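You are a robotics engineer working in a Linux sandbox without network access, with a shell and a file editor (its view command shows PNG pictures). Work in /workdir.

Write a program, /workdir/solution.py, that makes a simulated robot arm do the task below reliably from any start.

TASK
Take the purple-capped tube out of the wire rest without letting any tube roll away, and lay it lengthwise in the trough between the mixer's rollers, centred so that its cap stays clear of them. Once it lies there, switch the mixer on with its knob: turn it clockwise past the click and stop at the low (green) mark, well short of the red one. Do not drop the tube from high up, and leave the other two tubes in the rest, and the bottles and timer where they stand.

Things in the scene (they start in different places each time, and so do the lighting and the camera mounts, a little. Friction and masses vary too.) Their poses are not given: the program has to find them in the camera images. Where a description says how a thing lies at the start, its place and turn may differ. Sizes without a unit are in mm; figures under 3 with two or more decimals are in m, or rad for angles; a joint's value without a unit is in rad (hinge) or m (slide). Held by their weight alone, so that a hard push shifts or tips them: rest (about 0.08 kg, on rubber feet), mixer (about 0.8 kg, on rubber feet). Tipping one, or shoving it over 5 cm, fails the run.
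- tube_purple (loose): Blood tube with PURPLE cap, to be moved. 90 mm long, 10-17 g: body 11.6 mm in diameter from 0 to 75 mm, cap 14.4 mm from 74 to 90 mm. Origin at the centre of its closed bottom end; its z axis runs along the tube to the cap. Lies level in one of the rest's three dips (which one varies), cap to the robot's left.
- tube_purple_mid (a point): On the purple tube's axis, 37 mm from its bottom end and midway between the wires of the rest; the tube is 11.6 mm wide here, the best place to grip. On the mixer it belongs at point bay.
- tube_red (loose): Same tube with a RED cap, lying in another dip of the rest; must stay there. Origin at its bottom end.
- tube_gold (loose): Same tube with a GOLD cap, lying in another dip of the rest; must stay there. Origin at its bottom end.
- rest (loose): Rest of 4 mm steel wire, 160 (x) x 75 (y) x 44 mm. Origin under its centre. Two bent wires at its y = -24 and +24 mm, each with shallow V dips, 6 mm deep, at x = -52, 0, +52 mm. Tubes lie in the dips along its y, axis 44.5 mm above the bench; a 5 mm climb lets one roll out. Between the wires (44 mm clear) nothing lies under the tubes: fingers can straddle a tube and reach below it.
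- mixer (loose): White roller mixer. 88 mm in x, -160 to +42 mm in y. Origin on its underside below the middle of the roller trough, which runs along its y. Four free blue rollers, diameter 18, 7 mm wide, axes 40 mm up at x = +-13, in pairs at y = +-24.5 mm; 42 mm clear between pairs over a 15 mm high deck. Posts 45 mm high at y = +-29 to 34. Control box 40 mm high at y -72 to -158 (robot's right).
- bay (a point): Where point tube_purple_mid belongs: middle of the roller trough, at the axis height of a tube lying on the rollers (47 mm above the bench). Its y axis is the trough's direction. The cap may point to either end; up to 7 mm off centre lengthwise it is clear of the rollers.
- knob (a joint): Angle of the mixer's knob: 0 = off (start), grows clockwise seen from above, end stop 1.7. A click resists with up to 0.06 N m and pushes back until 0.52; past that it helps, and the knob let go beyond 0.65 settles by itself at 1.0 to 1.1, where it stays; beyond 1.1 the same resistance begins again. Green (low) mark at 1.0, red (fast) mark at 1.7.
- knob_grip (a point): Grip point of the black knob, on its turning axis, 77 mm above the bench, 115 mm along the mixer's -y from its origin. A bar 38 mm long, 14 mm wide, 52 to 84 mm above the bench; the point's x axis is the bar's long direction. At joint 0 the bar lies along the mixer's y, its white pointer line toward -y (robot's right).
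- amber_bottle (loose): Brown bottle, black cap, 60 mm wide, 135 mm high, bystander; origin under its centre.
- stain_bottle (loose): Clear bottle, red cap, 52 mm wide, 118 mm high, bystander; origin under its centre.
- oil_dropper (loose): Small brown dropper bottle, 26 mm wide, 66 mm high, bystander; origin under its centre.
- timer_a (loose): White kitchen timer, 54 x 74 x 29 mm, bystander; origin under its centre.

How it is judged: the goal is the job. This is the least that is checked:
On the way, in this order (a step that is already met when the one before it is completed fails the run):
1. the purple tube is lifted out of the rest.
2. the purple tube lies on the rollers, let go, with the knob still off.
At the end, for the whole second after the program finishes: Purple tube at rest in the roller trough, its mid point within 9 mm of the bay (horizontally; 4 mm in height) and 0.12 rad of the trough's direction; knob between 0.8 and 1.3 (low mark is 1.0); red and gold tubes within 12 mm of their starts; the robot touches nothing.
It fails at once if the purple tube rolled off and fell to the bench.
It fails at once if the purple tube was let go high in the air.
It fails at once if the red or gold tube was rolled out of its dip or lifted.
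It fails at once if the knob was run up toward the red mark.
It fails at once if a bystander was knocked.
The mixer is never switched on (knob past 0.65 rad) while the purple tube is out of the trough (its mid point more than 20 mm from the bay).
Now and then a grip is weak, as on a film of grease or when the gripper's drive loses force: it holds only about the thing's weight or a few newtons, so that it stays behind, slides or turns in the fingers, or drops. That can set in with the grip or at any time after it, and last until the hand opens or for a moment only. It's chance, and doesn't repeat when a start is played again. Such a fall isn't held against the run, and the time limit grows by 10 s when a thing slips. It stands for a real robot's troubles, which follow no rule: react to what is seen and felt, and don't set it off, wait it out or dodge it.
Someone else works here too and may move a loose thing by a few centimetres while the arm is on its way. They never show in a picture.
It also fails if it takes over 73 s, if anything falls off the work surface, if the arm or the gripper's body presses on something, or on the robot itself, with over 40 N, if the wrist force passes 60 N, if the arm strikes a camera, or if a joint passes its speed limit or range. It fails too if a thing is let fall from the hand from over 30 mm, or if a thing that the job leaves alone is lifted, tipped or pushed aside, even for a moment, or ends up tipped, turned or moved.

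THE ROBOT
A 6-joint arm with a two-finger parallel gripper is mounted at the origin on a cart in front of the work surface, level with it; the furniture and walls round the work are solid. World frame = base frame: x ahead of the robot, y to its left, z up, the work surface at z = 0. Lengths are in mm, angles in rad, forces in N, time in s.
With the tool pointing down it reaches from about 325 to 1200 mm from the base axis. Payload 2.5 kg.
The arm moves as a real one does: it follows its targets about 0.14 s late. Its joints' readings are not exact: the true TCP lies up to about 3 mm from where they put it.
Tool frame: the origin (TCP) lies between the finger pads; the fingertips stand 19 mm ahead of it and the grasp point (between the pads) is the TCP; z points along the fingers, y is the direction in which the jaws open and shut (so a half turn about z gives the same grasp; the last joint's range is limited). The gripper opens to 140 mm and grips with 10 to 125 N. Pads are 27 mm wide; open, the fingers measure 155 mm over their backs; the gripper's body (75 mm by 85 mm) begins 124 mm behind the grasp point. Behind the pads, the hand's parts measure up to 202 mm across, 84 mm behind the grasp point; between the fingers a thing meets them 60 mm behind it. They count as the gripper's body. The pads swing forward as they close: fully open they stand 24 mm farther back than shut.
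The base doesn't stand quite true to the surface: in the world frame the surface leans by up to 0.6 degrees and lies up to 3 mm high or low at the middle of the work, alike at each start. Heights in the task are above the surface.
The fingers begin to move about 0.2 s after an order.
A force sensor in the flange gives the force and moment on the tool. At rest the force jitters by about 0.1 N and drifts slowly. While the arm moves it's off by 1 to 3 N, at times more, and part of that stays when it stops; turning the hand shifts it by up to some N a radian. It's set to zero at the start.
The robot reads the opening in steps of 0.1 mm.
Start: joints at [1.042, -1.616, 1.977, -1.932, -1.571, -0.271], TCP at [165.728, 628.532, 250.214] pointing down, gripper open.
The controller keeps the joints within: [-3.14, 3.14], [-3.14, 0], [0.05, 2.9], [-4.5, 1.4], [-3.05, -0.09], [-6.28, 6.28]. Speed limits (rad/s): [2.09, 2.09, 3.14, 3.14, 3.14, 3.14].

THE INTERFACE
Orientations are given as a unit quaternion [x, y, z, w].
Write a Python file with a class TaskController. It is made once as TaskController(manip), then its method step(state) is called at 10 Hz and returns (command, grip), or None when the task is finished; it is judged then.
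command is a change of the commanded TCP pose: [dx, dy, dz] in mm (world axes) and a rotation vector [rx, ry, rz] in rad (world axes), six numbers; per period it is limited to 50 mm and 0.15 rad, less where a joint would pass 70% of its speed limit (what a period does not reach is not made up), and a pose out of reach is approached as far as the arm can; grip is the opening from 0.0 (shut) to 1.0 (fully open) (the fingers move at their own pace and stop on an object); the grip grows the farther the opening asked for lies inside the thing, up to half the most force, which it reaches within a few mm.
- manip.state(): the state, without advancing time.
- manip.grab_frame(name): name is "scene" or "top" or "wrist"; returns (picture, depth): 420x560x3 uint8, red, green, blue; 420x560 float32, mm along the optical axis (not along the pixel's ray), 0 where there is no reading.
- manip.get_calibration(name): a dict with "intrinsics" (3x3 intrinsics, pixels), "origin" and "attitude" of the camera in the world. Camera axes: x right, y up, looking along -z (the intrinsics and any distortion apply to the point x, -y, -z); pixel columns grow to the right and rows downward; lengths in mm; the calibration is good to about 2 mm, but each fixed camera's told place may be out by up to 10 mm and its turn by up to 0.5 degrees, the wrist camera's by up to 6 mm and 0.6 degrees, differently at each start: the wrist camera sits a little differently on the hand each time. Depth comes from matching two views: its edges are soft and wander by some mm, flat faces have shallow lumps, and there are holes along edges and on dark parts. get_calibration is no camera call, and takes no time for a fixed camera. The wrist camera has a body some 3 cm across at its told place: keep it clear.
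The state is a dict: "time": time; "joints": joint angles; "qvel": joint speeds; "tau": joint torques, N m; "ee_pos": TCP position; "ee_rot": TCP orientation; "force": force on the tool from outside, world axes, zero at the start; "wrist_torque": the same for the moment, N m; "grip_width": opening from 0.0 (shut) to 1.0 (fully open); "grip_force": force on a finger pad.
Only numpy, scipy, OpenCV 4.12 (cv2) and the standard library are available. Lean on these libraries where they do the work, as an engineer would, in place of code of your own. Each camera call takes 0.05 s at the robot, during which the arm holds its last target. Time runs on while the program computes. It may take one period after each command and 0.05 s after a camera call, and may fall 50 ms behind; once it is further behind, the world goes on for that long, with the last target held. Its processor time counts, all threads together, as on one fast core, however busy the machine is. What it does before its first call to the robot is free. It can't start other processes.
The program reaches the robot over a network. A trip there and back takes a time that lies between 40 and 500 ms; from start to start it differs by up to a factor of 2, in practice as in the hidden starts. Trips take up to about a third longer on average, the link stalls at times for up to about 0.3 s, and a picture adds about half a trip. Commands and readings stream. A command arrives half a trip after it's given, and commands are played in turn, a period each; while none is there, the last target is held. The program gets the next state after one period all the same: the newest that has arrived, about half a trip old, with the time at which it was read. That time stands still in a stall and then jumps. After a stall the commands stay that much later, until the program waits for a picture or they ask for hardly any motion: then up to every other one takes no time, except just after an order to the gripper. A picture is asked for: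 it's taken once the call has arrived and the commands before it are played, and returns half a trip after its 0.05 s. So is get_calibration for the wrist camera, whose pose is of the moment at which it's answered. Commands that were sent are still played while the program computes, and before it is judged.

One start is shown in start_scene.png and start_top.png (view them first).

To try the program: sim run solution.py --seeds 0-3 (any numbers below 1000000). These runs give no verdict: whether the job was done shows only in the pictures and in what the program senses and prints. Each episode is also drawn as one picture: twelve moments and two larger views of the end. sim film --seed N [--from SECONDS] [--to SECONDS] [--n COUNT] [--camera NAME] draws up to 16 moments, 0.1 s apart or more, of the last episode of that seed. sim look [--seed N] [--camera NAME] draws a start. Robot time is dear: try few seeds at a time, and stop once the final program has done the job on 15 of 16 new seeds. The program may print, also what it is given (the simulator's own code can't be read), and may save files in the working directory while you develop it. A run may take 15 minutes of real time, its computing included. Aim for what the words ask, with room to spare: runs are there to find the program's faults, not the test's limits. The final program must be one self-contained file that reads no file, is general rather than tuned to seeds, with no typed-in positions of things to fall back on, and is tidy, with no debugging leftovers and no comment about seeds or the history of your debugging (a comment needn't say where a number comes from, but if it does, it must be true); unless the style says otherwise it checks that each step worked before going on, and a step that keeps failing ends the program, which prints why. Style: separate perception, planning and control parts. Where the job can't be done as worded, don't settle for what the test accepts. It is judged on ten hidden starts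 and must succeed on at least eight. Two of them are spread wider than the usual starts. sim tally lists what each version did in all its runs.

View /workdir/start_scene.png

View /workdir/start_top.png

```bash
cd /workdir; ls -la; sim --help; sim run --help; sim look --help; sim film --help; nproc; python3 -V
```

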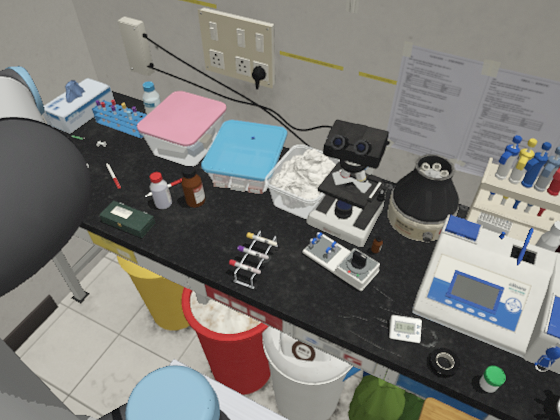

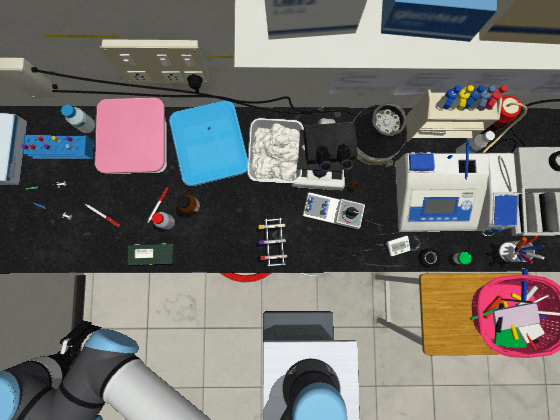

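```text
total 752
drwxr-xr-x  3 agent agent   4096 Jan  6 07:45 .
drwxr-xr-x 23 root  root    4096 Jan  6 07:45 ..
drwxr-xr-x  2 agent agent   4096 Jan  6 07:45 pics
-rw-r--r--  1 agent agent 361094 Jan  1  1970 start_scene.png
-rw-r--r--  1 agent agent 391572 Jan  1  1970 start_top.png
usage: sim [-h] {run,look,film,tally} ...

positional arguments:
  {run,look,film,tally}

options:
  -h, --help            show this help message and exit
usage: sim run [-h] [--seeds SEEDS] [--film] program

positional arguments:
  program

options:
  -h, --help     show this help message and exit
  --seeds SEEDS
  --film
usage: sim look [-h] [--seed SEED] [--camera CAMERA]

options:
  -h, --help       show this help message and exit
  --seed SEED
  --camera CAMERA
usage: sim film [-h] [--seed SEED] [--from START] [--to STOP] [--n N]
                [--camera CAMERA]

options:
  -h, --help       show this help message and exit
  --seed SEED
  --from START
  --to STOP
  --n N
  --camera CAMERA
4
Python 3.13.15
```

```bash
cd /workdir; for s in 1 2 3 4 5 6; do sim look --seed $s --camera top; done; sim look --seed 1 --camera wrist; ls pics; sim tally; python3 -c "import cv2,scipy,numpy;print(cv2.__version__,scipy.__version__)"; python3 -c "import matplotlib"
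```

```text
picture: /workdir/pics/look_1.png
picture: /workdir/pics/look_2.png
picture: /workdir/pics/look_3.png
picture: /workdir/pics/look_4.png
picture: /workdir/pics/look_5.png
picture: /workdir/pics/look_6.png
picture: /workdir/pics/look_7.png
look_1.png
look_2.png
look_3.png
look_4.png
look_5.png
look_6.png
look_7.png
no runs yet
4.12.0 1.16.1
Traceback (most recent call last):
  File "<string>", line 1, in <module>
    import matplotlib
ModuleNotFoundError: No module named 'matplotlib'
```

```bash
cd /workdir; python3 -c "
import cv2,numpy as np
ims=[cv2.imread(f'pics/look_{i}.png') for i in range(1,7)]
print(ims[0].shape)
ims=[cv2.resize(i[130:290,140:460],None,fx=2.5,fy=2.5,interpolation=cv2.INTER_CUBIC) for i in ims]
cv2.imwrite('m.png',np.vstack([np.hstack(ims[i:i+2]) for i in (0,2,4)]))"
```

View /workdir/m.png

View /workdir/pics/look_7.png

```text
(420, 560, 3)
```

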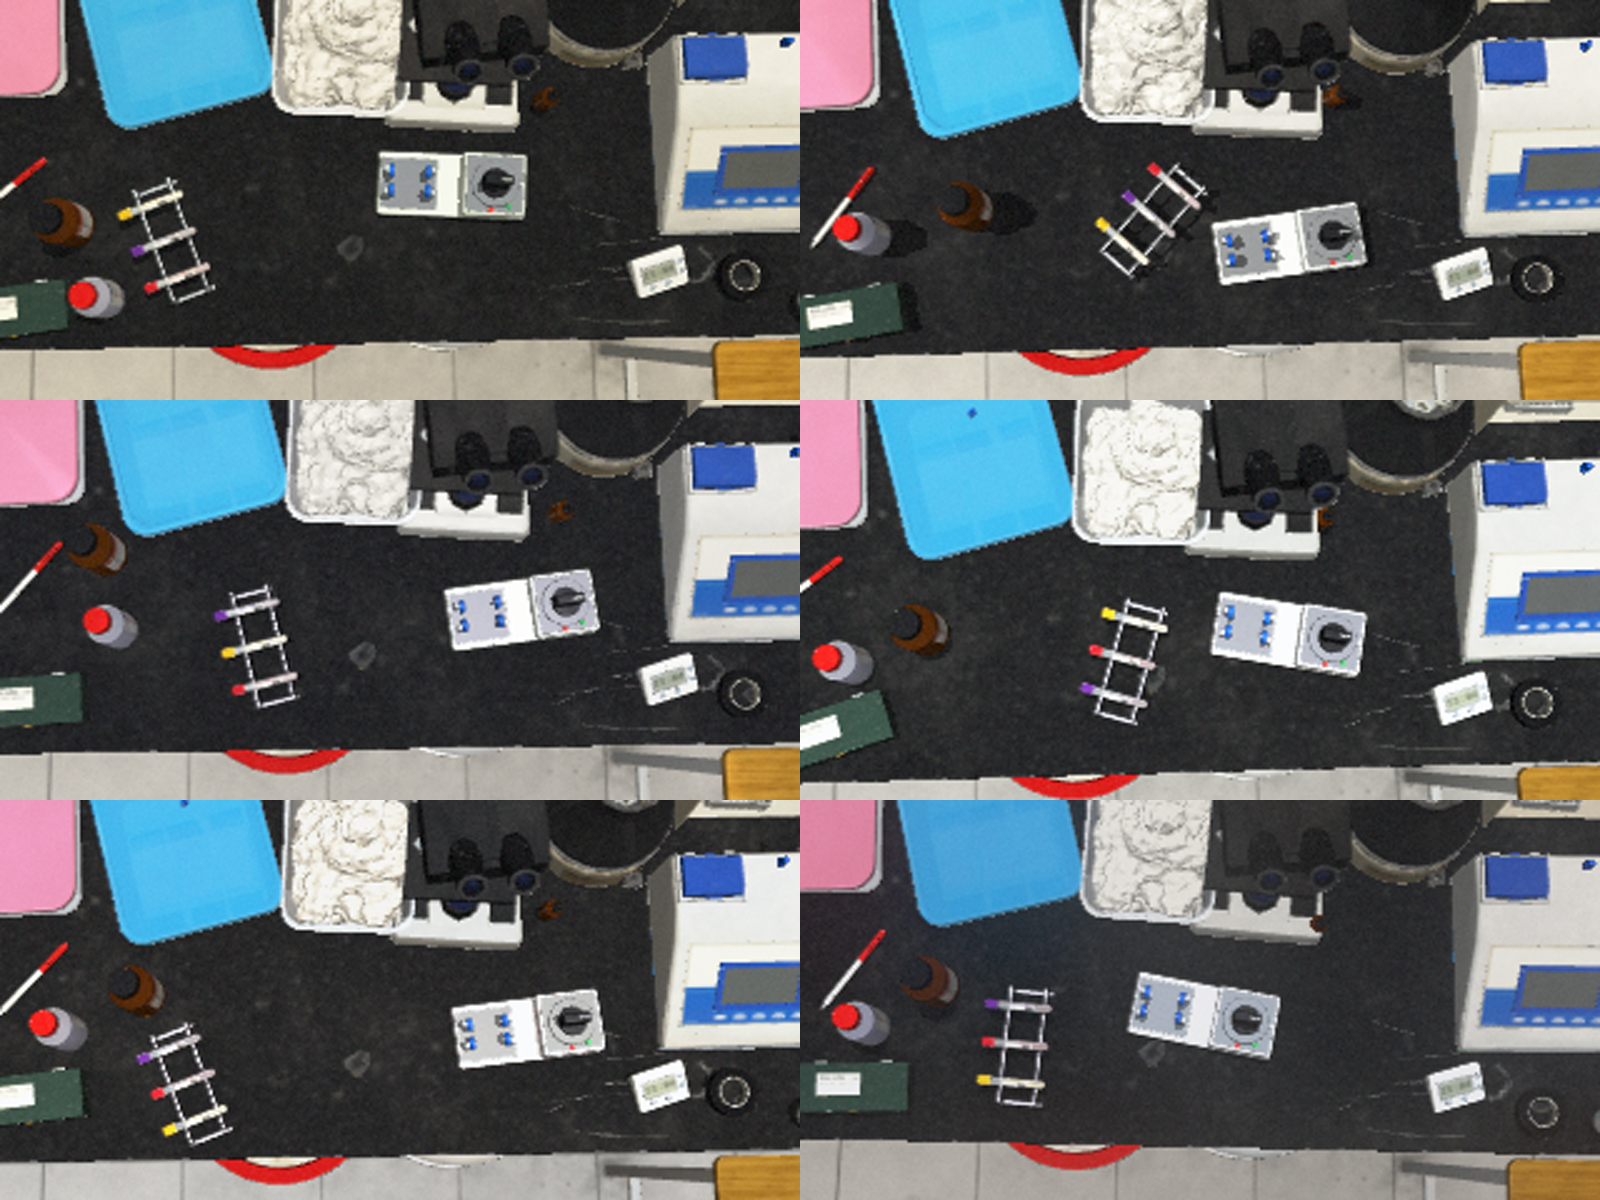

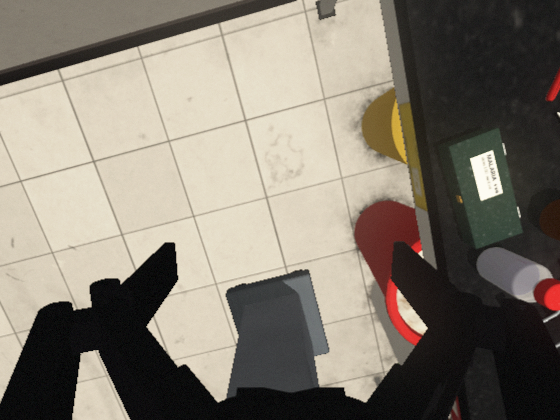

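```bash
cd /workdir; mkdir -p d; cat > p0.py <<'E'
import numpy as np, pickle, time
class TaskController:
    def __init__(s,m): s.m=m
    def step(s,st):
        print(st)
        o={'st':st}
        for n in ('top','scene','wrist'):
            o[n]=(*s.m.grab_frame(n),s.m.get_calibration(n)); print(n,o[n][2],s.m.state()['time'])
        pickle.dump(o,open('/workdir/d/p0_%d.pkl'%(time.time()*10%1e6),'wb'))
        return None
E
sim run p0.py --seeds 1-2; ls d
```

```text
seed 1: ran (2.35 s)
  peaks (forces smoothed over 0.04 s; joint_speed as a share of its limit): {'wrist_N': 0.04, 'joint_speed': 0.0}
  printed:
    {'time': 0.0, 'joints': array([ 1.04200075, -1.6162977 ,  1.97740057, -1.93190326, -1.57079956,
           -0.27099778]), 'qvel': array([-0.00058373,  0.00071462, -0.00297261, -0.0002935 ,  0.00392945,
            0.00285571]), 'tau': array([-1.91055159e-01, -3.97883763e+01, -4.48433561e+01, -4.29602836e+00,
            3.61020909e-03,  6.89159421e-03]), 'ee_pos': array([165.72791532, 628.53284696, 250.21219301]), 'ee_rot': array([7.92133745e-01, 6.10347548e-01, 2.49210971e-06, 7.31111576e-07]), 'force': array([0., 0., 0.]), 'wrist_torque': array([0.00448797, 0.00299181, 0.00169112]), 'grip_force': 0.0, 'grip_width': 1.0001}
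    top {'intrinsics': array([[403.91057809,   0.        , 281.36560729],
           [  0.        , 403.91057809, 209.46776775],
           [  0.        ,   0.        ,   1.        ]]), 'origin': array([ 404.68094095,  134.6149661 , 1387.16354943]), 'attitude': array([-0.03793483,  0.0463127 ,  0.71229626, -0.69932118])} 0.2167
    scene {'intrinsics': array([[470.28444672,   0.        , 279.13899888],
           [  0.        , 470.28444672, 214.17196563],
           [  0.        ,   0.        ,   1.        ]]), 'origin': array([-145.97703399, -305.09729835, 1036.05368676]), 'attitude': array([ 0.31023644, -0.18039116, -0.46682217,  0.80826322])} 0.5083
    wrist {'intrinsics': array([[326.61017963,   0.        , 279.95268818],
           [  0.        , 326.61017963, 210.76527448],
           [  0.        ,   0.        ,   1.        ]]), 'origin': array([179.34267887, 706.38340367, 454.99697587]), 'attitude': array([-0.11915548,  0.01556987, -0.12741556,  0.98454295])} 0.9667
seed 2: ran (2.66 s)
  peaks (forces smoothed over 0.04 s; joint_speed as a share of its limit): {'wrist_N': 0.04, 'joint_speed': 0.0}
  printed:
    {'time': 0.0, 'joints': array([ 1.04200682, -1.61629754,  1.97740347, -1.93189919, -1.57080447,
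           -0.27099416]), 'qvel': array([-0.00102707, -0.00150502,  0.002324  ,  0.00113716,  0.00220683,
           -0.0028604 ]), 'tau': array([-1.92614146e-01, -3.97948201e+01, -4.48472598e+01, -4.29725971e+00,
           -3.80454494e-03, -5.18172583e-03]), 'ee_pos': array([165.72405396, 628.53045608, 250.20970921]), 'ee_rot': array([7.92132996e-01, 6.10348520e-01, 1.12936181e-07, 4.34574793e-06]), 'force': array([0., 0., 0.]), 'wrist_torque': array([-6.88954354e-05,  6.52004028e-04,  4.91671968e-04]), 'grip_force': 0.0, 'grip_width': 1.0001}
    top {'intrinsics': array([[403.91057809,   0.        , 281.36560729],
           [  0.        , 403.91057809, 209.46776775],
           [  0.        ,   0.        ,   1.        ]]), 'origin': array([ 394.53482545,  125.48277976, 1420.60940374]), 'attitude': array([-0.04872752,  0.05102533,  0.71575394, -0.69477934])} 0.2583
    scene {'intrinsics': array([[470.28444672,   0.        , 279.13899888],
           [  0.        , 470.28444672, 214.17196563],
           [  0.        ,   0.        ,   1.        ]]), 'origin': array([-169.8120415 , -321.67371811, 1042.04731596]), 'attitude': array([ 0.30595219, -0.1790881 , -0.46644232,  0.81040254])} 0.6167
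    wrist {'intrinsics': array([[326.61017963,   0.        , 279.95268818],
           [  0.        , 326.61017963, 210.76527448],
           [  0.        ,   0.        ,   1.        ]]), 'origin': array([179.34973189, 706.38073094, 455.00051349]), 'attitude': array([-0.11915549,  0.01556988, -0.12741568,  0.98454293])} 1.25
2 run
p0_216296.pkl
p0_216299.pkl
```

```bash
cd /workdir; cat > u.py <<'E'
import numpy as np,cv2,pickle,glob
from scipy.spatial.transform import Rotation as Rot
np.set_printoptions(precision=3,suppress=True,linewidth=160)
def cloud(d,c):
    K=c['intrinsics'];v,u=np.mgrid[:420,:560]
    p=np.stack([(u-K[0,2])/K[0,0]*d,-(v-K[1,2])/K[1,1]*d,-d],-1)
    return p@Rot.from_quat(c['attitude']).as_matrix().T+c['origin']
def hm(P,d,lo,hi):
    z=np.clip((P[...,2]-lo)/(hi-lo),0,1);im=cv2.applyColorMap((z*255).astype(np.uint8),cv2.COLORMAP_TURBO);im[d==0]=0;return im
E
python3 -c "
from u import *
o=pickle.load(open('d/p0_216296.pkl','rb'))
st=o['st'];R=Rot.from_quat(st['ee_rot']).as_matrix();c=o['wrist'][2]
print(R);print(R.T@(c['origin']-st['ee_pos']));print(R.T@Rot.from_quat(c['attitude']).as_matrix())
im,d,c=o['top'];P=cloud(d,c)
a=np.hstack([im[...,::-1],hm(P,d,-20,330)])
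im2,d2,c2=o['scene'];P2=cloud(d2,c2)
b=np.hstack([im2[...,::-1],hm(P2,d2,-20,330)])
cv2.imwrite('m.png',cv2.resize(np.vstack([a,b]),None,fx=1.5,fy=1.5))
for u,v in [(195,230),(305,205),(336,205),(327,158),(346,158),(325,178),(330,140),(165,222),(410,200),(280,260),(300,30)]: print(u,v,P[v,u])
m=(P2[...,2]>150)&(d2>0)&(P2[...,0]>500)&(P2[...,0]<900)&(abs(P2[...,1])<150)
for z in range(150,420,20):
  k=m&(P2[...,2]>z)&(P2[...,2]<z+20)
  if k.sum()>3: print(z,k.sum(),np.percentile(P2[k][:,:2],[2,98],axis=0).T.ravel())
"
```

View /workdir/m.png

```text
[[ 0.255  0.967  0.   ]
 [ 0.967 -0.255  0.   ]
 [ 0.     0.    -1.   ]]
[  78.75    -6.682 -204.785]
[[ 0.     0.971  0.239]
 [ 1.    -0.     0.   ]
 [ 0.     0.239 -0.971]]
195 230 [501.585 404.571  47.502]
305 205 [582.292  35.772  19.533]
336 205 [574.417 -63.3    66.272]
327 158 [663.052  -1.515 349.651]
346 158 [663.457 -52.464 344.727]
325 178 [669.169 -32.027  48.532]
330 140 [719.664 -14.868 322.396]
165 222 [524.616 488.225 104.857]
410 200 [ 583.976 -302.626   86.727]
280 260 [397.333 124.477  -5.414]
300 30 [767.905  91.169 776.774]
150 207 [759.301 832.741 -66.149 130.281]
170 70 [737.068 807.439 -68.824  97.997]
190 88 [733.728 783.957 -69.669   7.368]
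210 71 [730.263 768.91  -74.942  -3.645]
230 77 [ 731.288  799.085 -100.923   11.223]
250 87 [ 708.467  890.597 -104.834   29.183]
270 333 [ 698.009  850.395 -107.668   37.612]
290 360 [ 694.58   826.802 -108.048   37.957]
310 1072 [ 683.491  803.558 -101.726   28.428]
330 308 [664.74  718.581 -84.331   6.805]
350 76 [676.331 696.515 -79.823  -4.897]
```

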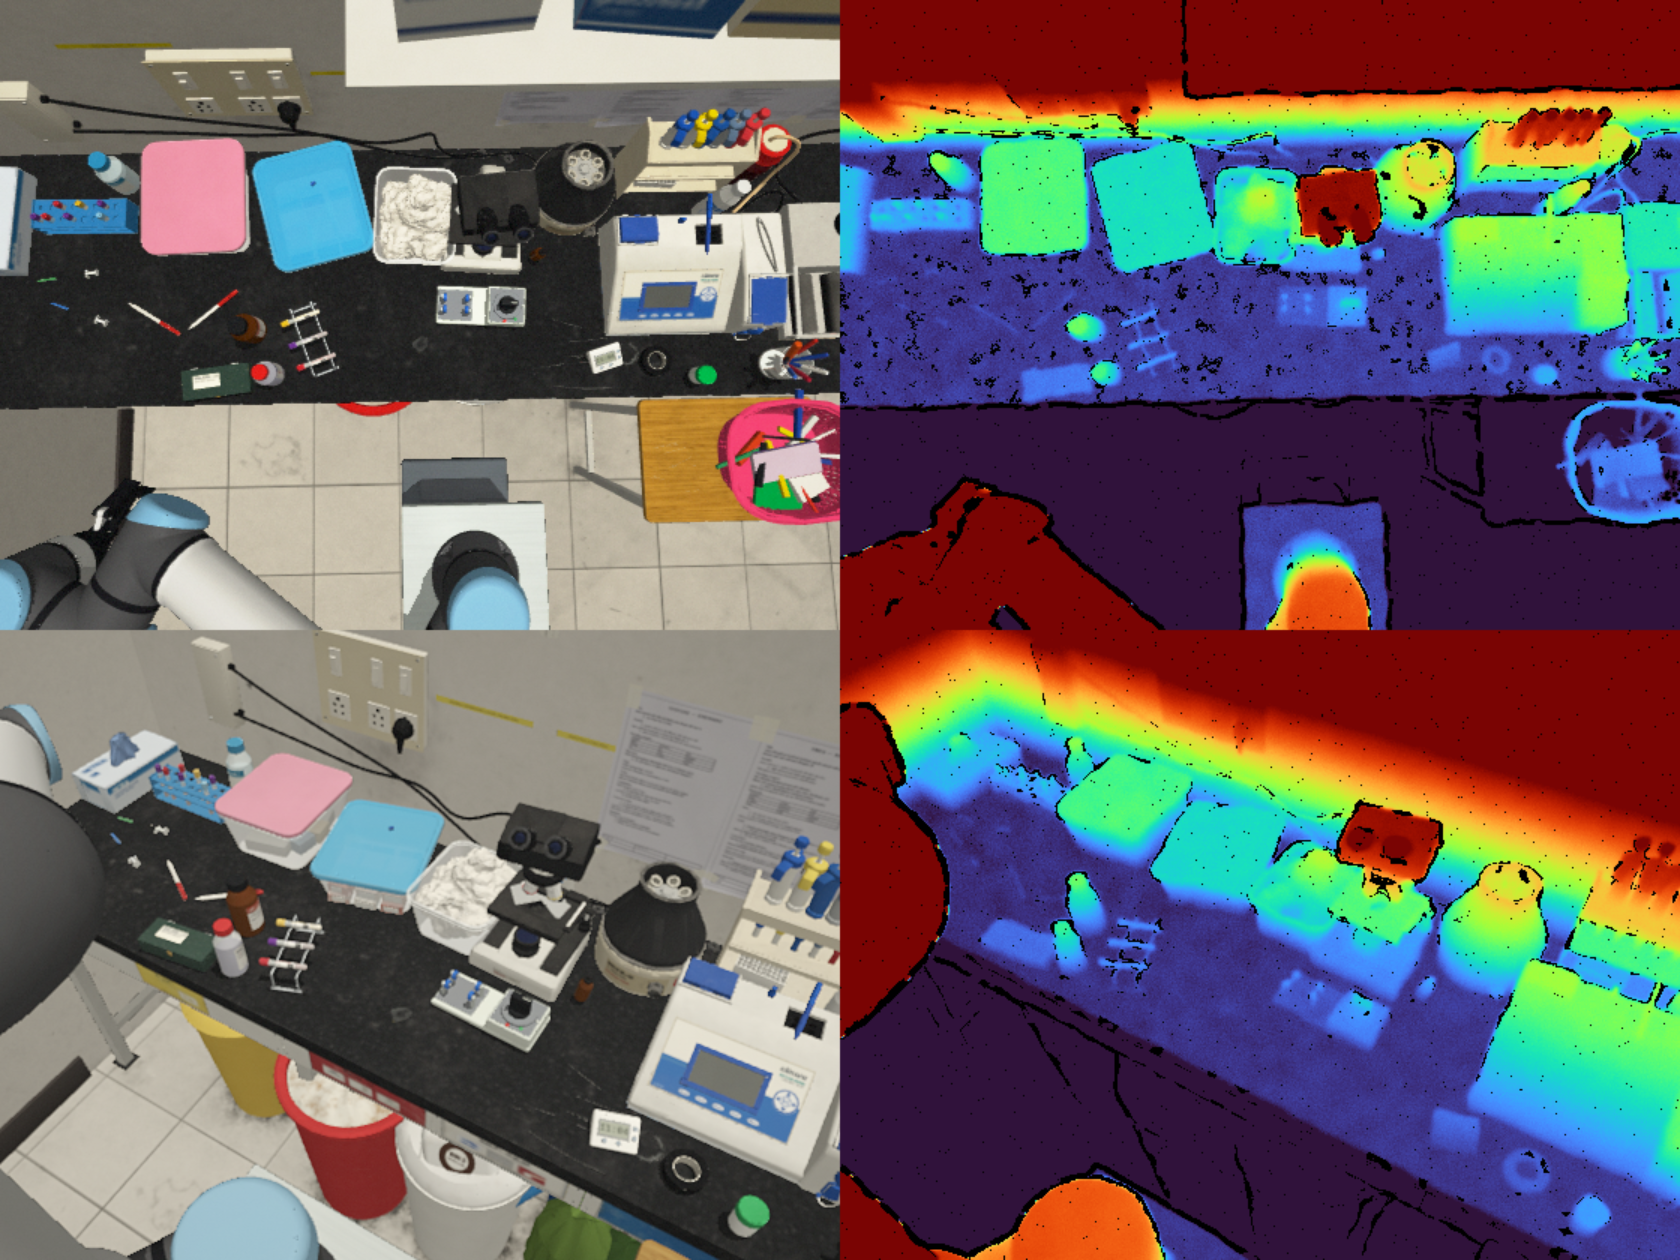

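```bash
cd /workdir; cat > p1.py <<'E'
import numpy as np, pickle, time
from scipy.spatial.transform import Rotation as Rot
def down(y): return Rot.from_euler('z',y)*Rot.from_euler('x',np.pi)
class TaskController:
    def __init__(s,m): s.m=m; s.g=s.run(); s.grip=1; s.o=[]
    def step(s,st):
        s.st=st
        return next(s.g,None)
    def move(s,p,y):
        p=np.array(p,float);n=int(max(np.linalg.norm(p-s.p)/20,abs(y-s.y)/.09,3))+2
        t=np.linspace(0,1,n+1);t=np.diff(t*t*(3-2*t))
        for k in t: yield np.r_[(p-s.p)*k,0,0,(y-s.y)*k],s.grip
        s.p,s.y=p,y
        for i in range(8):
            yield np.zeros(6),s.grip
            print(round(s.st['time'],2),np.round(s.st['ee_pos']-p,2),np.round(s.st['force'],1),round(s.st['grip_width']*140,1))
    def snap(s):
        f=s.m.grab_frame('wrist');s.o.append((*f,s.m.get_calibration('wrist'),s.m.state()))
    def run(s):
        s.p=s.st['ee_pos'].copy();R=Rot.from_quat(s.st['ee_rot']).as_matrix();s.y=np.arctan2(R[1,0],R[0,0])
        s.snap()
        s.grip=40/140
        yield from s.move(s.p,s.y); s.snap()
        yield from s.move((490,372,200),1.87); s.snap()
        yield from s.move((490,372,200),1.87-np.pi); s.snap()
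        yield from s.move((490,372,130),1.87-np.pi); s.snap()
        yield from s.move((490,372,90),1.87-np.pi); s.snap()
        yield from s.move((490,372,170),1.87-np.pi)
        yield from s.move((575,45,170),-1.57); s.snap()
        yield from s.move((575,45,100),-1.57); s.snap()
        yield from s.move((575,45,130),-1.57)
        yield from s.move((575,-65,130),-1.57); s.snap()
        s.grip=11.6/140
        yield from s.move((575,45,130),-1.57); s.snap()
        pickle.dump(s.o,open('/workdir/d/p1.pkl','wb'))
E
sim run p1.py --seeds 1 | head -60; python3 -c "
from u import *
o=pickle.load(open('d/p1.pkl','rb'))
a=[np.hstack([im[...,::-1],hm(cloud(d,c),d,st['ee_pos'][2]*0-10,st['ee_pos'][2]+60)]) for im,d,c,st in o]
cv2.imwrite('m.png',np.vstack([np.hstack(a[i:i+2]) for i in range(0,10,2)]))"
```

View /workdir/m.png

```text
seed 1: ran (26.98 s)
  peaks (forces smoothed over 0.04 s; joint_speed as a share of its limit): {'wrist_N': 1.44, 'joint_speed': 0.41}
  printed:
    0.97 [ 0. -0.  0.] [-0.1  0.2 -0.2] 84.4
    1.07 [-0.01 -0.   -0.01] [ 0.1  0.3 -0.1] 57.2
    1.15 [ 0.   -0.01 -0.  ] [-0.   0.1 -0. ] 40.9
    1.27 [-0. -0. -0.] [-0.1 -0.1  0.4] 40.0
    1.38 [-0. -0.  0.] [-0.1  0.2  0. ] 40.0
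    1.47 [ 0. -0. -0.] [0.1 0.2 0.1] 40.0
    1.57 [ 0.   -0.01 -0.  ] [ 0.1  0.1 -0.1] 40.0
    1.67 [0.   0.   0.01] [0.1 0.  0.1] 40.0
    4.42 [-11.02   8.83   1.69] [2.3 1.4 0.6] 40.0
    4.53 [-3.75  3.01  0.55] [2.3 2.2 0.1] 40.0
    4.62 [-1.11  0.88  0.14] [2.3 1.9 0.2] 40.0
    4.72 [-0.23  0.18  0.02] [1.5 2.3 0.2] 40.0
    4.83 [-0.04  0.03  0.  ] [1.4 2.7 0. ] 40.0
    4.93 [-0.01  0.   -0.  ] [1.2 2.5 0.3] 40.0
    5.03 [-0. -0.  0.] [1.2 2.5 0.2] 40.0
    5.13 [ 0. -0.  0.] [1.5 2.6 0.2] 40.0
    9.31 [-0. -0. -0.] [-7.1  5.9 -0.2] 40.0
    9.42 [-0. -0. -0.] [-7.4  5.8 -0.2] 40.0
    9.53 [ 0. -0.  0.] [-7.3  5.4 -0.1] 40.0
    9.61 [ 0. -0.  0.] [-7.2  5.8  0.2] 40.0
    9.72 [-0. -0. -0.] [-6.9  5.6  0.2] 40.0
    9.82 [ 0. -0. -0.] [-7.1  5.7  0.2] 40.0
    9.92 [ 0. -0.  0.] [-7.2  5.4  0.1] 40.0
    10.02 [ 0.01 -0.    0.01] [-7.1  5.9  0. ] 40.0
    11.09 [ 0.29  0.12 27.94] [-8.1  4.2  0.8] 40.0
    11.2 [-0.12 -0.06 10.65] [-7.3  5.6 -0.2] 40.0
    11.3 [-0.3  -0.14  2.57] [-7.4  5.8 -0.8] 40.0
    11.4 [-0.18 -0.09  0.43] [-6.5  5.4 -0. ] 40.0
    11.51 [-0.05 -0.03  0.06] [-6.5  5.2  0.2] 40.0
    11.61 [-0.02 -0.01  0.01] [-6.9  5.4  0.4] 40.0
    11.71 [-0.   -0.01 -0.01] [-6.6  5.4  0.3] 40.0
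    11.81 [-0. -0. -0.] [-6.8  5.4  0.2] 40.0
    12.91 [ 0.1   0.04 15.93] [-5.9  5.4  0.3] 40.0
    13.0 [-0.07 -0.04  7.35] [-7.   4.2  0.5] 40.0
    13.1 [-0.19 -0.1   1.92] [-7.2  5.9 -0.3] 40.0
    13.21 [-0.12 -0.05  0.29] [-7.1  5.4  0.8] 40.0
    13.31 [-0.04 -0.02  0.04] [-6.8  5.5  0.5] 40.0
    13.41 [-0.   -0.    0.02] [-7.   5.3  0.3] 40.0
    13.51 [0.   0.   0.01] [-7.1  5.5  0.7] 40.0
    13.61 [-0. -0. -0.] [-6.7  5.5  0.4] 40.0
    14.78 [  0.28   0.11 -22.95] [-5.6  5.4 -0.5] 40.0
    14.87 [ 0.42  0.18 -9.91] [-7.2  4.9  1.6] 40.0
    14.97 [ 0.37  0.17 -2.1 ] [-6.7  5.1  0.9] 40.0
    15.08 [ 0.15  0.07 -0.31] [-6.8  4.9 -0. ] 40.0
    15.18 [ 0.07  0.03 -0.05] [-6.9  5.1 -0.2] 40.0
    15.28 [ 0.01  0.   -0.01] [-7.   4.9 -0.6] 40.0
    15.38 [ 0.  0. -0.] [-6.9  5.  -0.4] 40.0
    15.47 [ 0. -0.  0.] [-6.9  5.  -0.5] 40.0
    17.38 [-4.610e+00  1.841e+01  1.000e-02] [-6.6  4.9 -1.4] 40.0
    17.48 [-1.8   7.32  0.  ] [-5.4  6.1 -0.5] 40.0
    17.58 [-0.5   2.12 -0.  ] [-5.9  6.5 -0.1] 40.0
    17.68 [-0.1   0.46 -0.01] [-6.7  6.9 -0.1] 40.0
    17.78 [-0.02  0.08 -0.01] [-6.1  7.3 -0.1] 40.0
    17.88 [-0.    0.02 -0.01] [-6.4  6.9 -0.1] 40.0
    17.97 [-0.  0. -0.] [-6.1  7.4  0.1] 40.0
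    18.08 [ 0. -0.  0.] [-6.1  7.1  0. ] 40.0
    19.18 [ 0.28 -0.06 23.37] [-7.5  5.8 -0.6] 40.0
```

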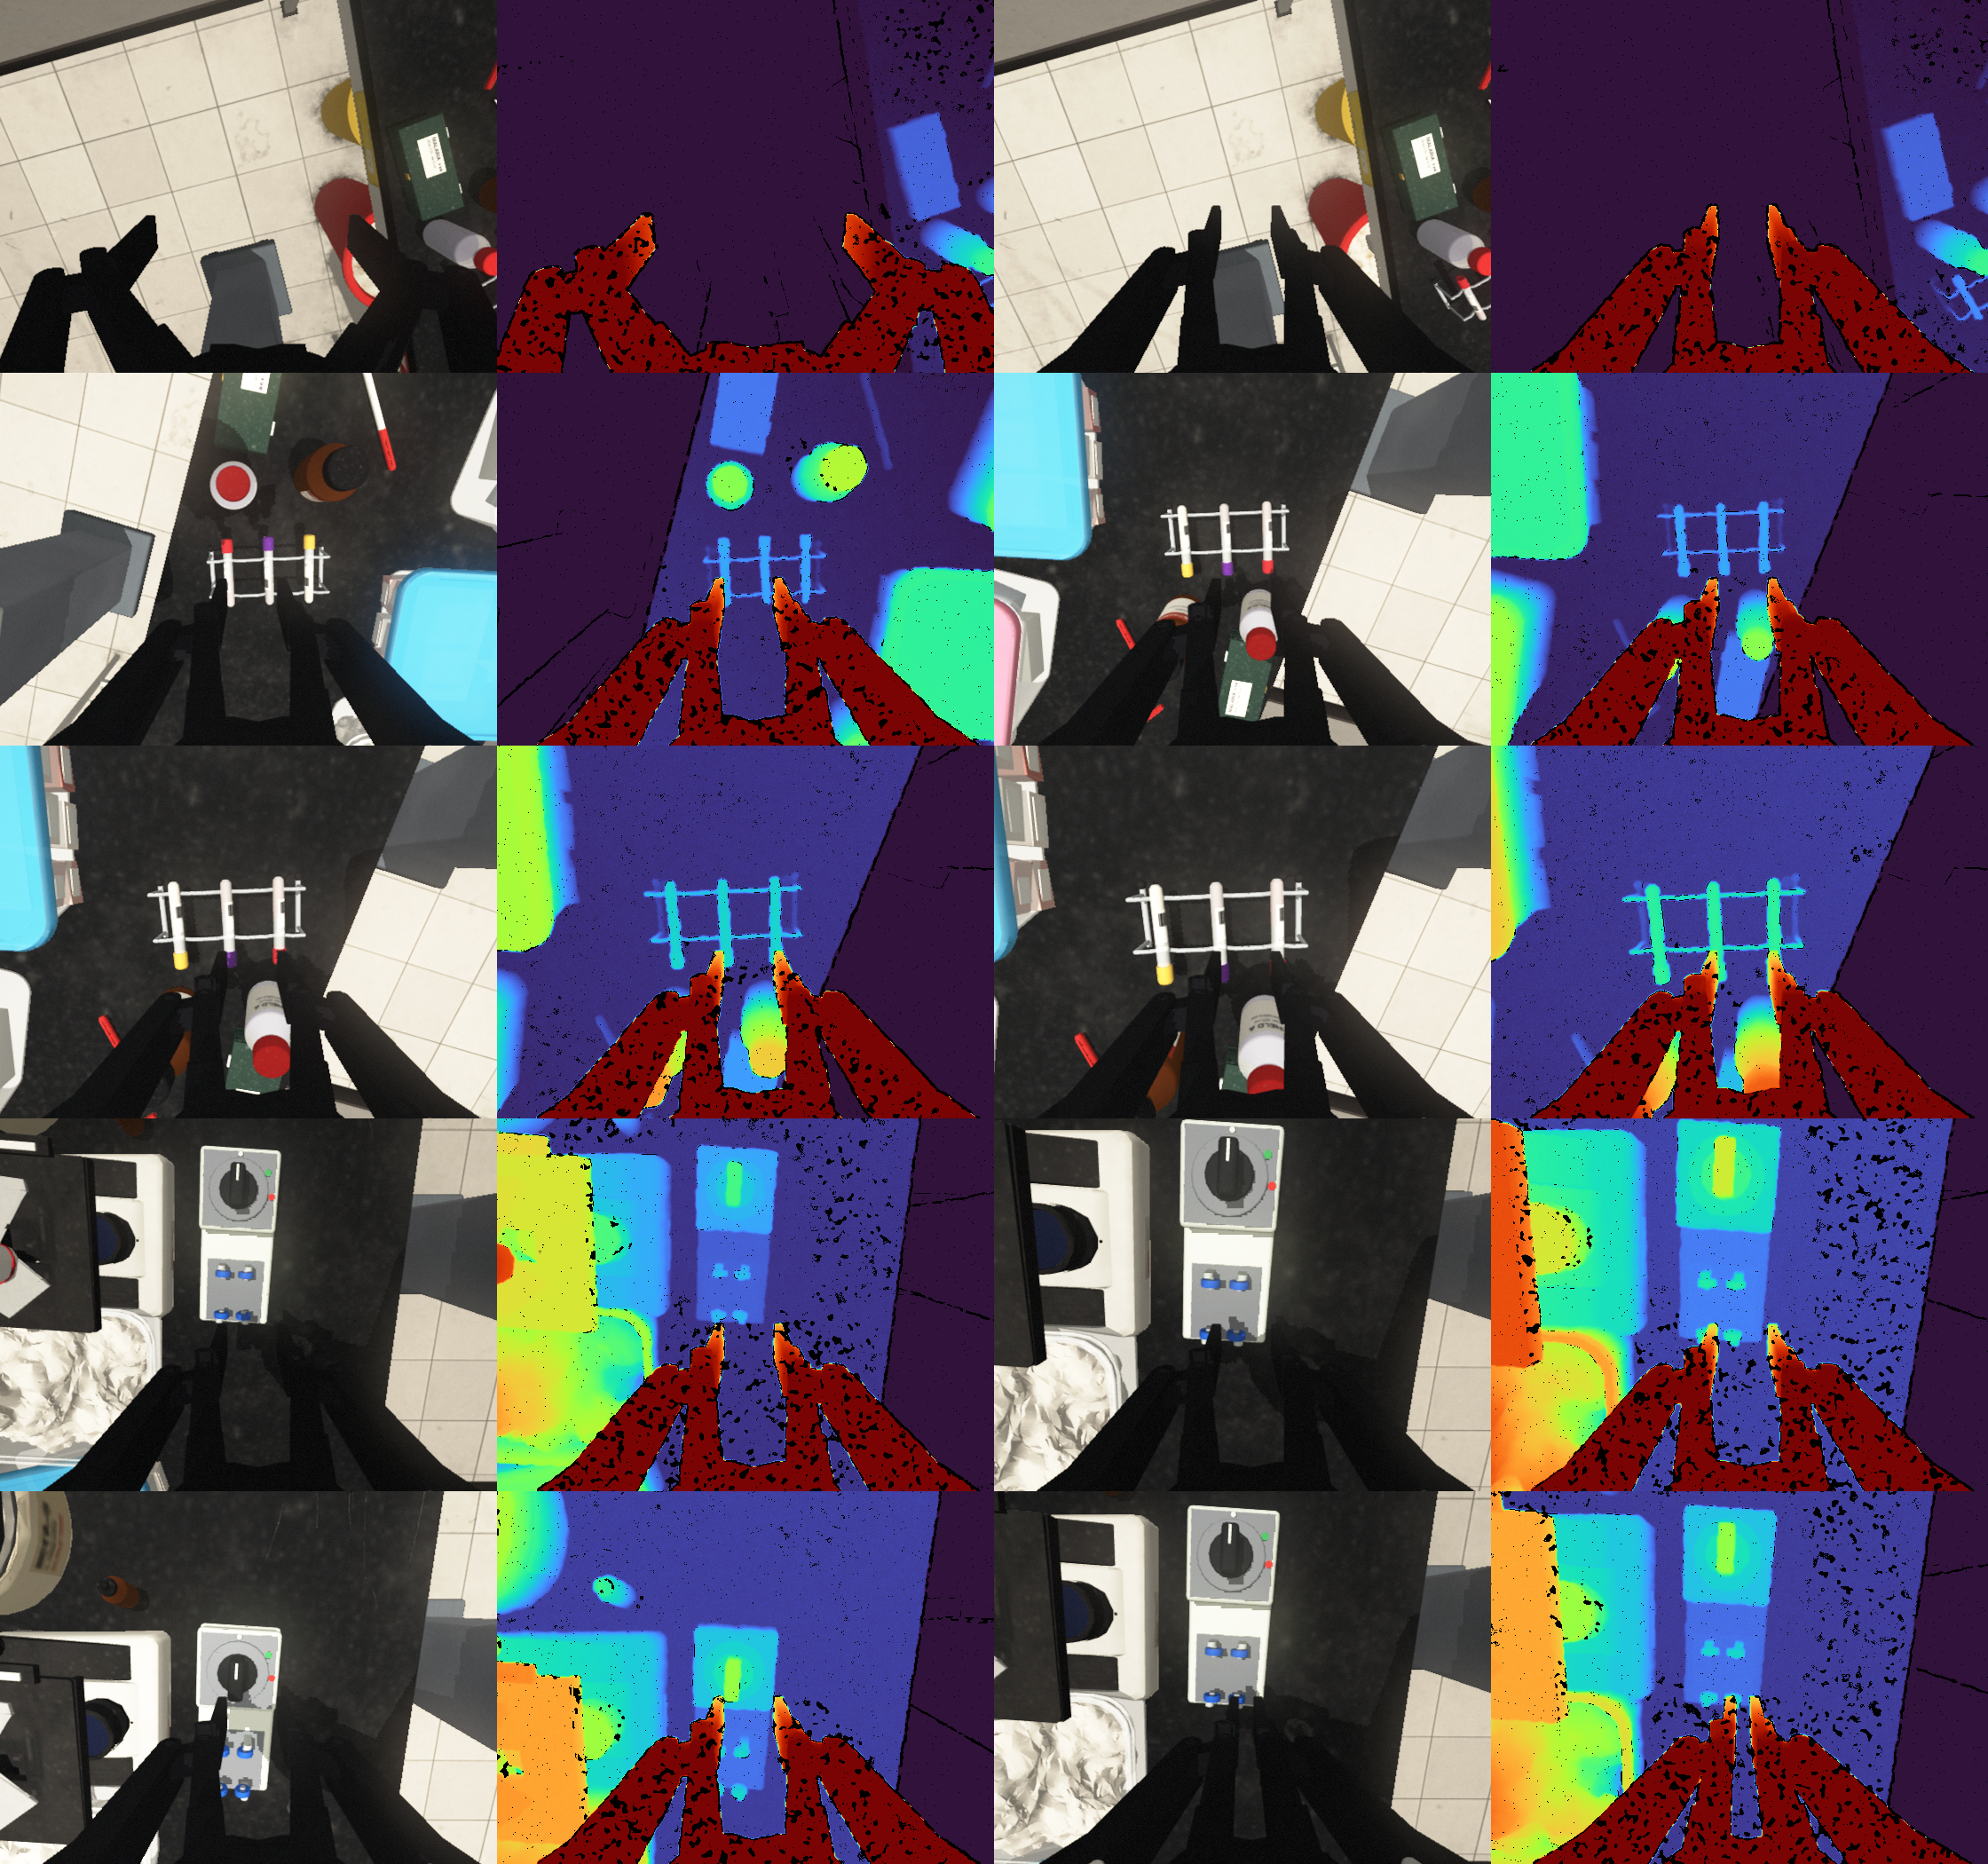

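```bash
cd /workdir; python3 -c "
from u import *
o=pickle.load(open('d/p1.pkl','rb'))
def z(i,u0,v0,w,h,f): return cv2.resize(o[i][0][v0:v0+h,u0:u0+w,::-1],None,fx=f,fy=f,interpolation=cv2.INTER_NEAREST)
r1=np.hstack([z(0,110,230,80,80,6),z(0,380,230,80,80,6),z(1,220,220,160,80,6)[:,:640]])
r2=np.hstack([z(4,160,130,200,140,4),z(8,160,140,200,140,4)])
r3=np.hstack([z(9,170,10,200,140,4),z(9,170,120,200,140,4)])
cv2.imwrite('m.png',np.vstack([r1,r2,r3]))
for im,d,c,st in o[2:]:
    P=cloud(d,c);m=(d>0)&(abs(P[...,2])<12)
    Q=P[m]
    for k in range(3):
        A=np.c_[Q[:,:2]-st['ee_pos'][:2],np.ones(len(Q))];w=np.linalg.lstsq(A,Q[:,2],rcond=None)[0];r=Q[:,2]-A@w;s=r.std();Q=Q[abs(r)<2*s]
    print(st['ee_pos'],np.degrees(w[:2]),w[2],s)
print(o[1][0][228:240,240:254,1]);print(o[0][0][238:252,160:182,1])
"
```

View /workdir/m.png

```text
[489.999 371.997 199.998] [-0.465 -0.596] -1.3758006331342838 0.7785879232549598
[489.997 371.993 199.998] [-0.28  -0.172] -1.268895478559605 0.7619083282641064
[489.998 371.999 129.999] [-0.278 -0.176] -1.122868270711688 0.6957268039542495
[490.002 372.005  90.003] [-0.286 -0.176] -1.0209315413786688 0.6553270566087938
[575.003  44.998 170.009] [-0.088 -0.102] 1.4733956649509468 0.7094579257664752
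[575.     44.999  99.999] [-0.088 -0.102] 1.6415007054555335 0.6536073874437429
[574.999 -64.996 129.998] [-0.047 -0.075] 2.570279472952641 0.6726048024020445
[574.999  44.997 129.996] [-0.09  -0.094] 1.567861325227259 0.6835914091502793
[[233 232 233 232 234 233 233 233 233 233 233 233 232 232]
 [231 232 233 232 233 232 233 233 233 232 232 232 234 232]
 [233 233 234 235 232 233 232 234 232 233 231 233 233 232]
 [233 234 235 234 234 234 196 131 131 132 134 132 134 134]
 [233 232 234 233 232 193  92  37  40  39  38  44  41  42]
 [233 232 233 233 194  93  35  39  38  39  39  40  39  40]
 [232 234 234 235 171  38  38  40  34  37  36  39  38  38]
 [234 234 234 234 172  35  33  31  35  35  38  37  40  40]
 [233 235 234 195  91  33  34  37  39  34  39  37  34  39]
 [233 234 233 169  32  32  35  35  37  32  39  37  40  39]
 [235 235 233 173  32  34  33  36  36  35  37  37  33  37]
 [234 233 195  92  36  35  35  33  36  33  34  34  36  35]]
[[220 220 218 219 220 221 219 218 220 218 219 219 221 218 221 221 221 221 219 216 217 220]
 [219 221 221 221 221 222 218 219 220 218 220 220 221 223 219 217 219 221 220 219 219 216]
 [219 222 220 220 221 221 218 221 221 216 218 219 222 220 219 216 218 219 220 222 220 218]
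 [220 220 218 219 219 219 220 217 218 217 215 219 216 218 219 217 218 219 219 220 219 215]
 [221 216 220 220 177 115 113 116 114 116 112 115 116 116 184 219 221 217 218 219 219 218]
 [218 218 219 174  73  13  11  13  15   1  17  13  15   5  80 181 218 217 218 216 216 220]
 [217 218 175  75   8  12  14  15  13  16   9  15   5  16   7 170 219 219 220 220 220 220]
 [216 177  74  13  13  11  15  12  14  12  15   9   7   6  10 165 217 216 216 218 217 217]
 [175  73   9  14  10  10  13  12  14  14  15  12  15  10  12 165 217 219 218 218 221 219]
 [ 74  17  10  15   6  15  15  12  12  13  13  18   8  15  11 165 219 218 218 219 217 220]
 [ 15  15  15  14  17  12  12  18  11  11   5  15  14  13  11 167 222 218 218 220 220 218]
 [  7  16  12  13  15  16  12   6  16  16  17  12  13  11  12 169 219 219 219 220 219 220]
 [  4  16   9  10  11  13  14   9  11  16  10  15  11  11  16 168 220 217 218 221 219 222]
 [ 12  12  14   9  14   4  13  12  10  13   8  16  13  15  12  83 183 220 218 221 219 220]]
```

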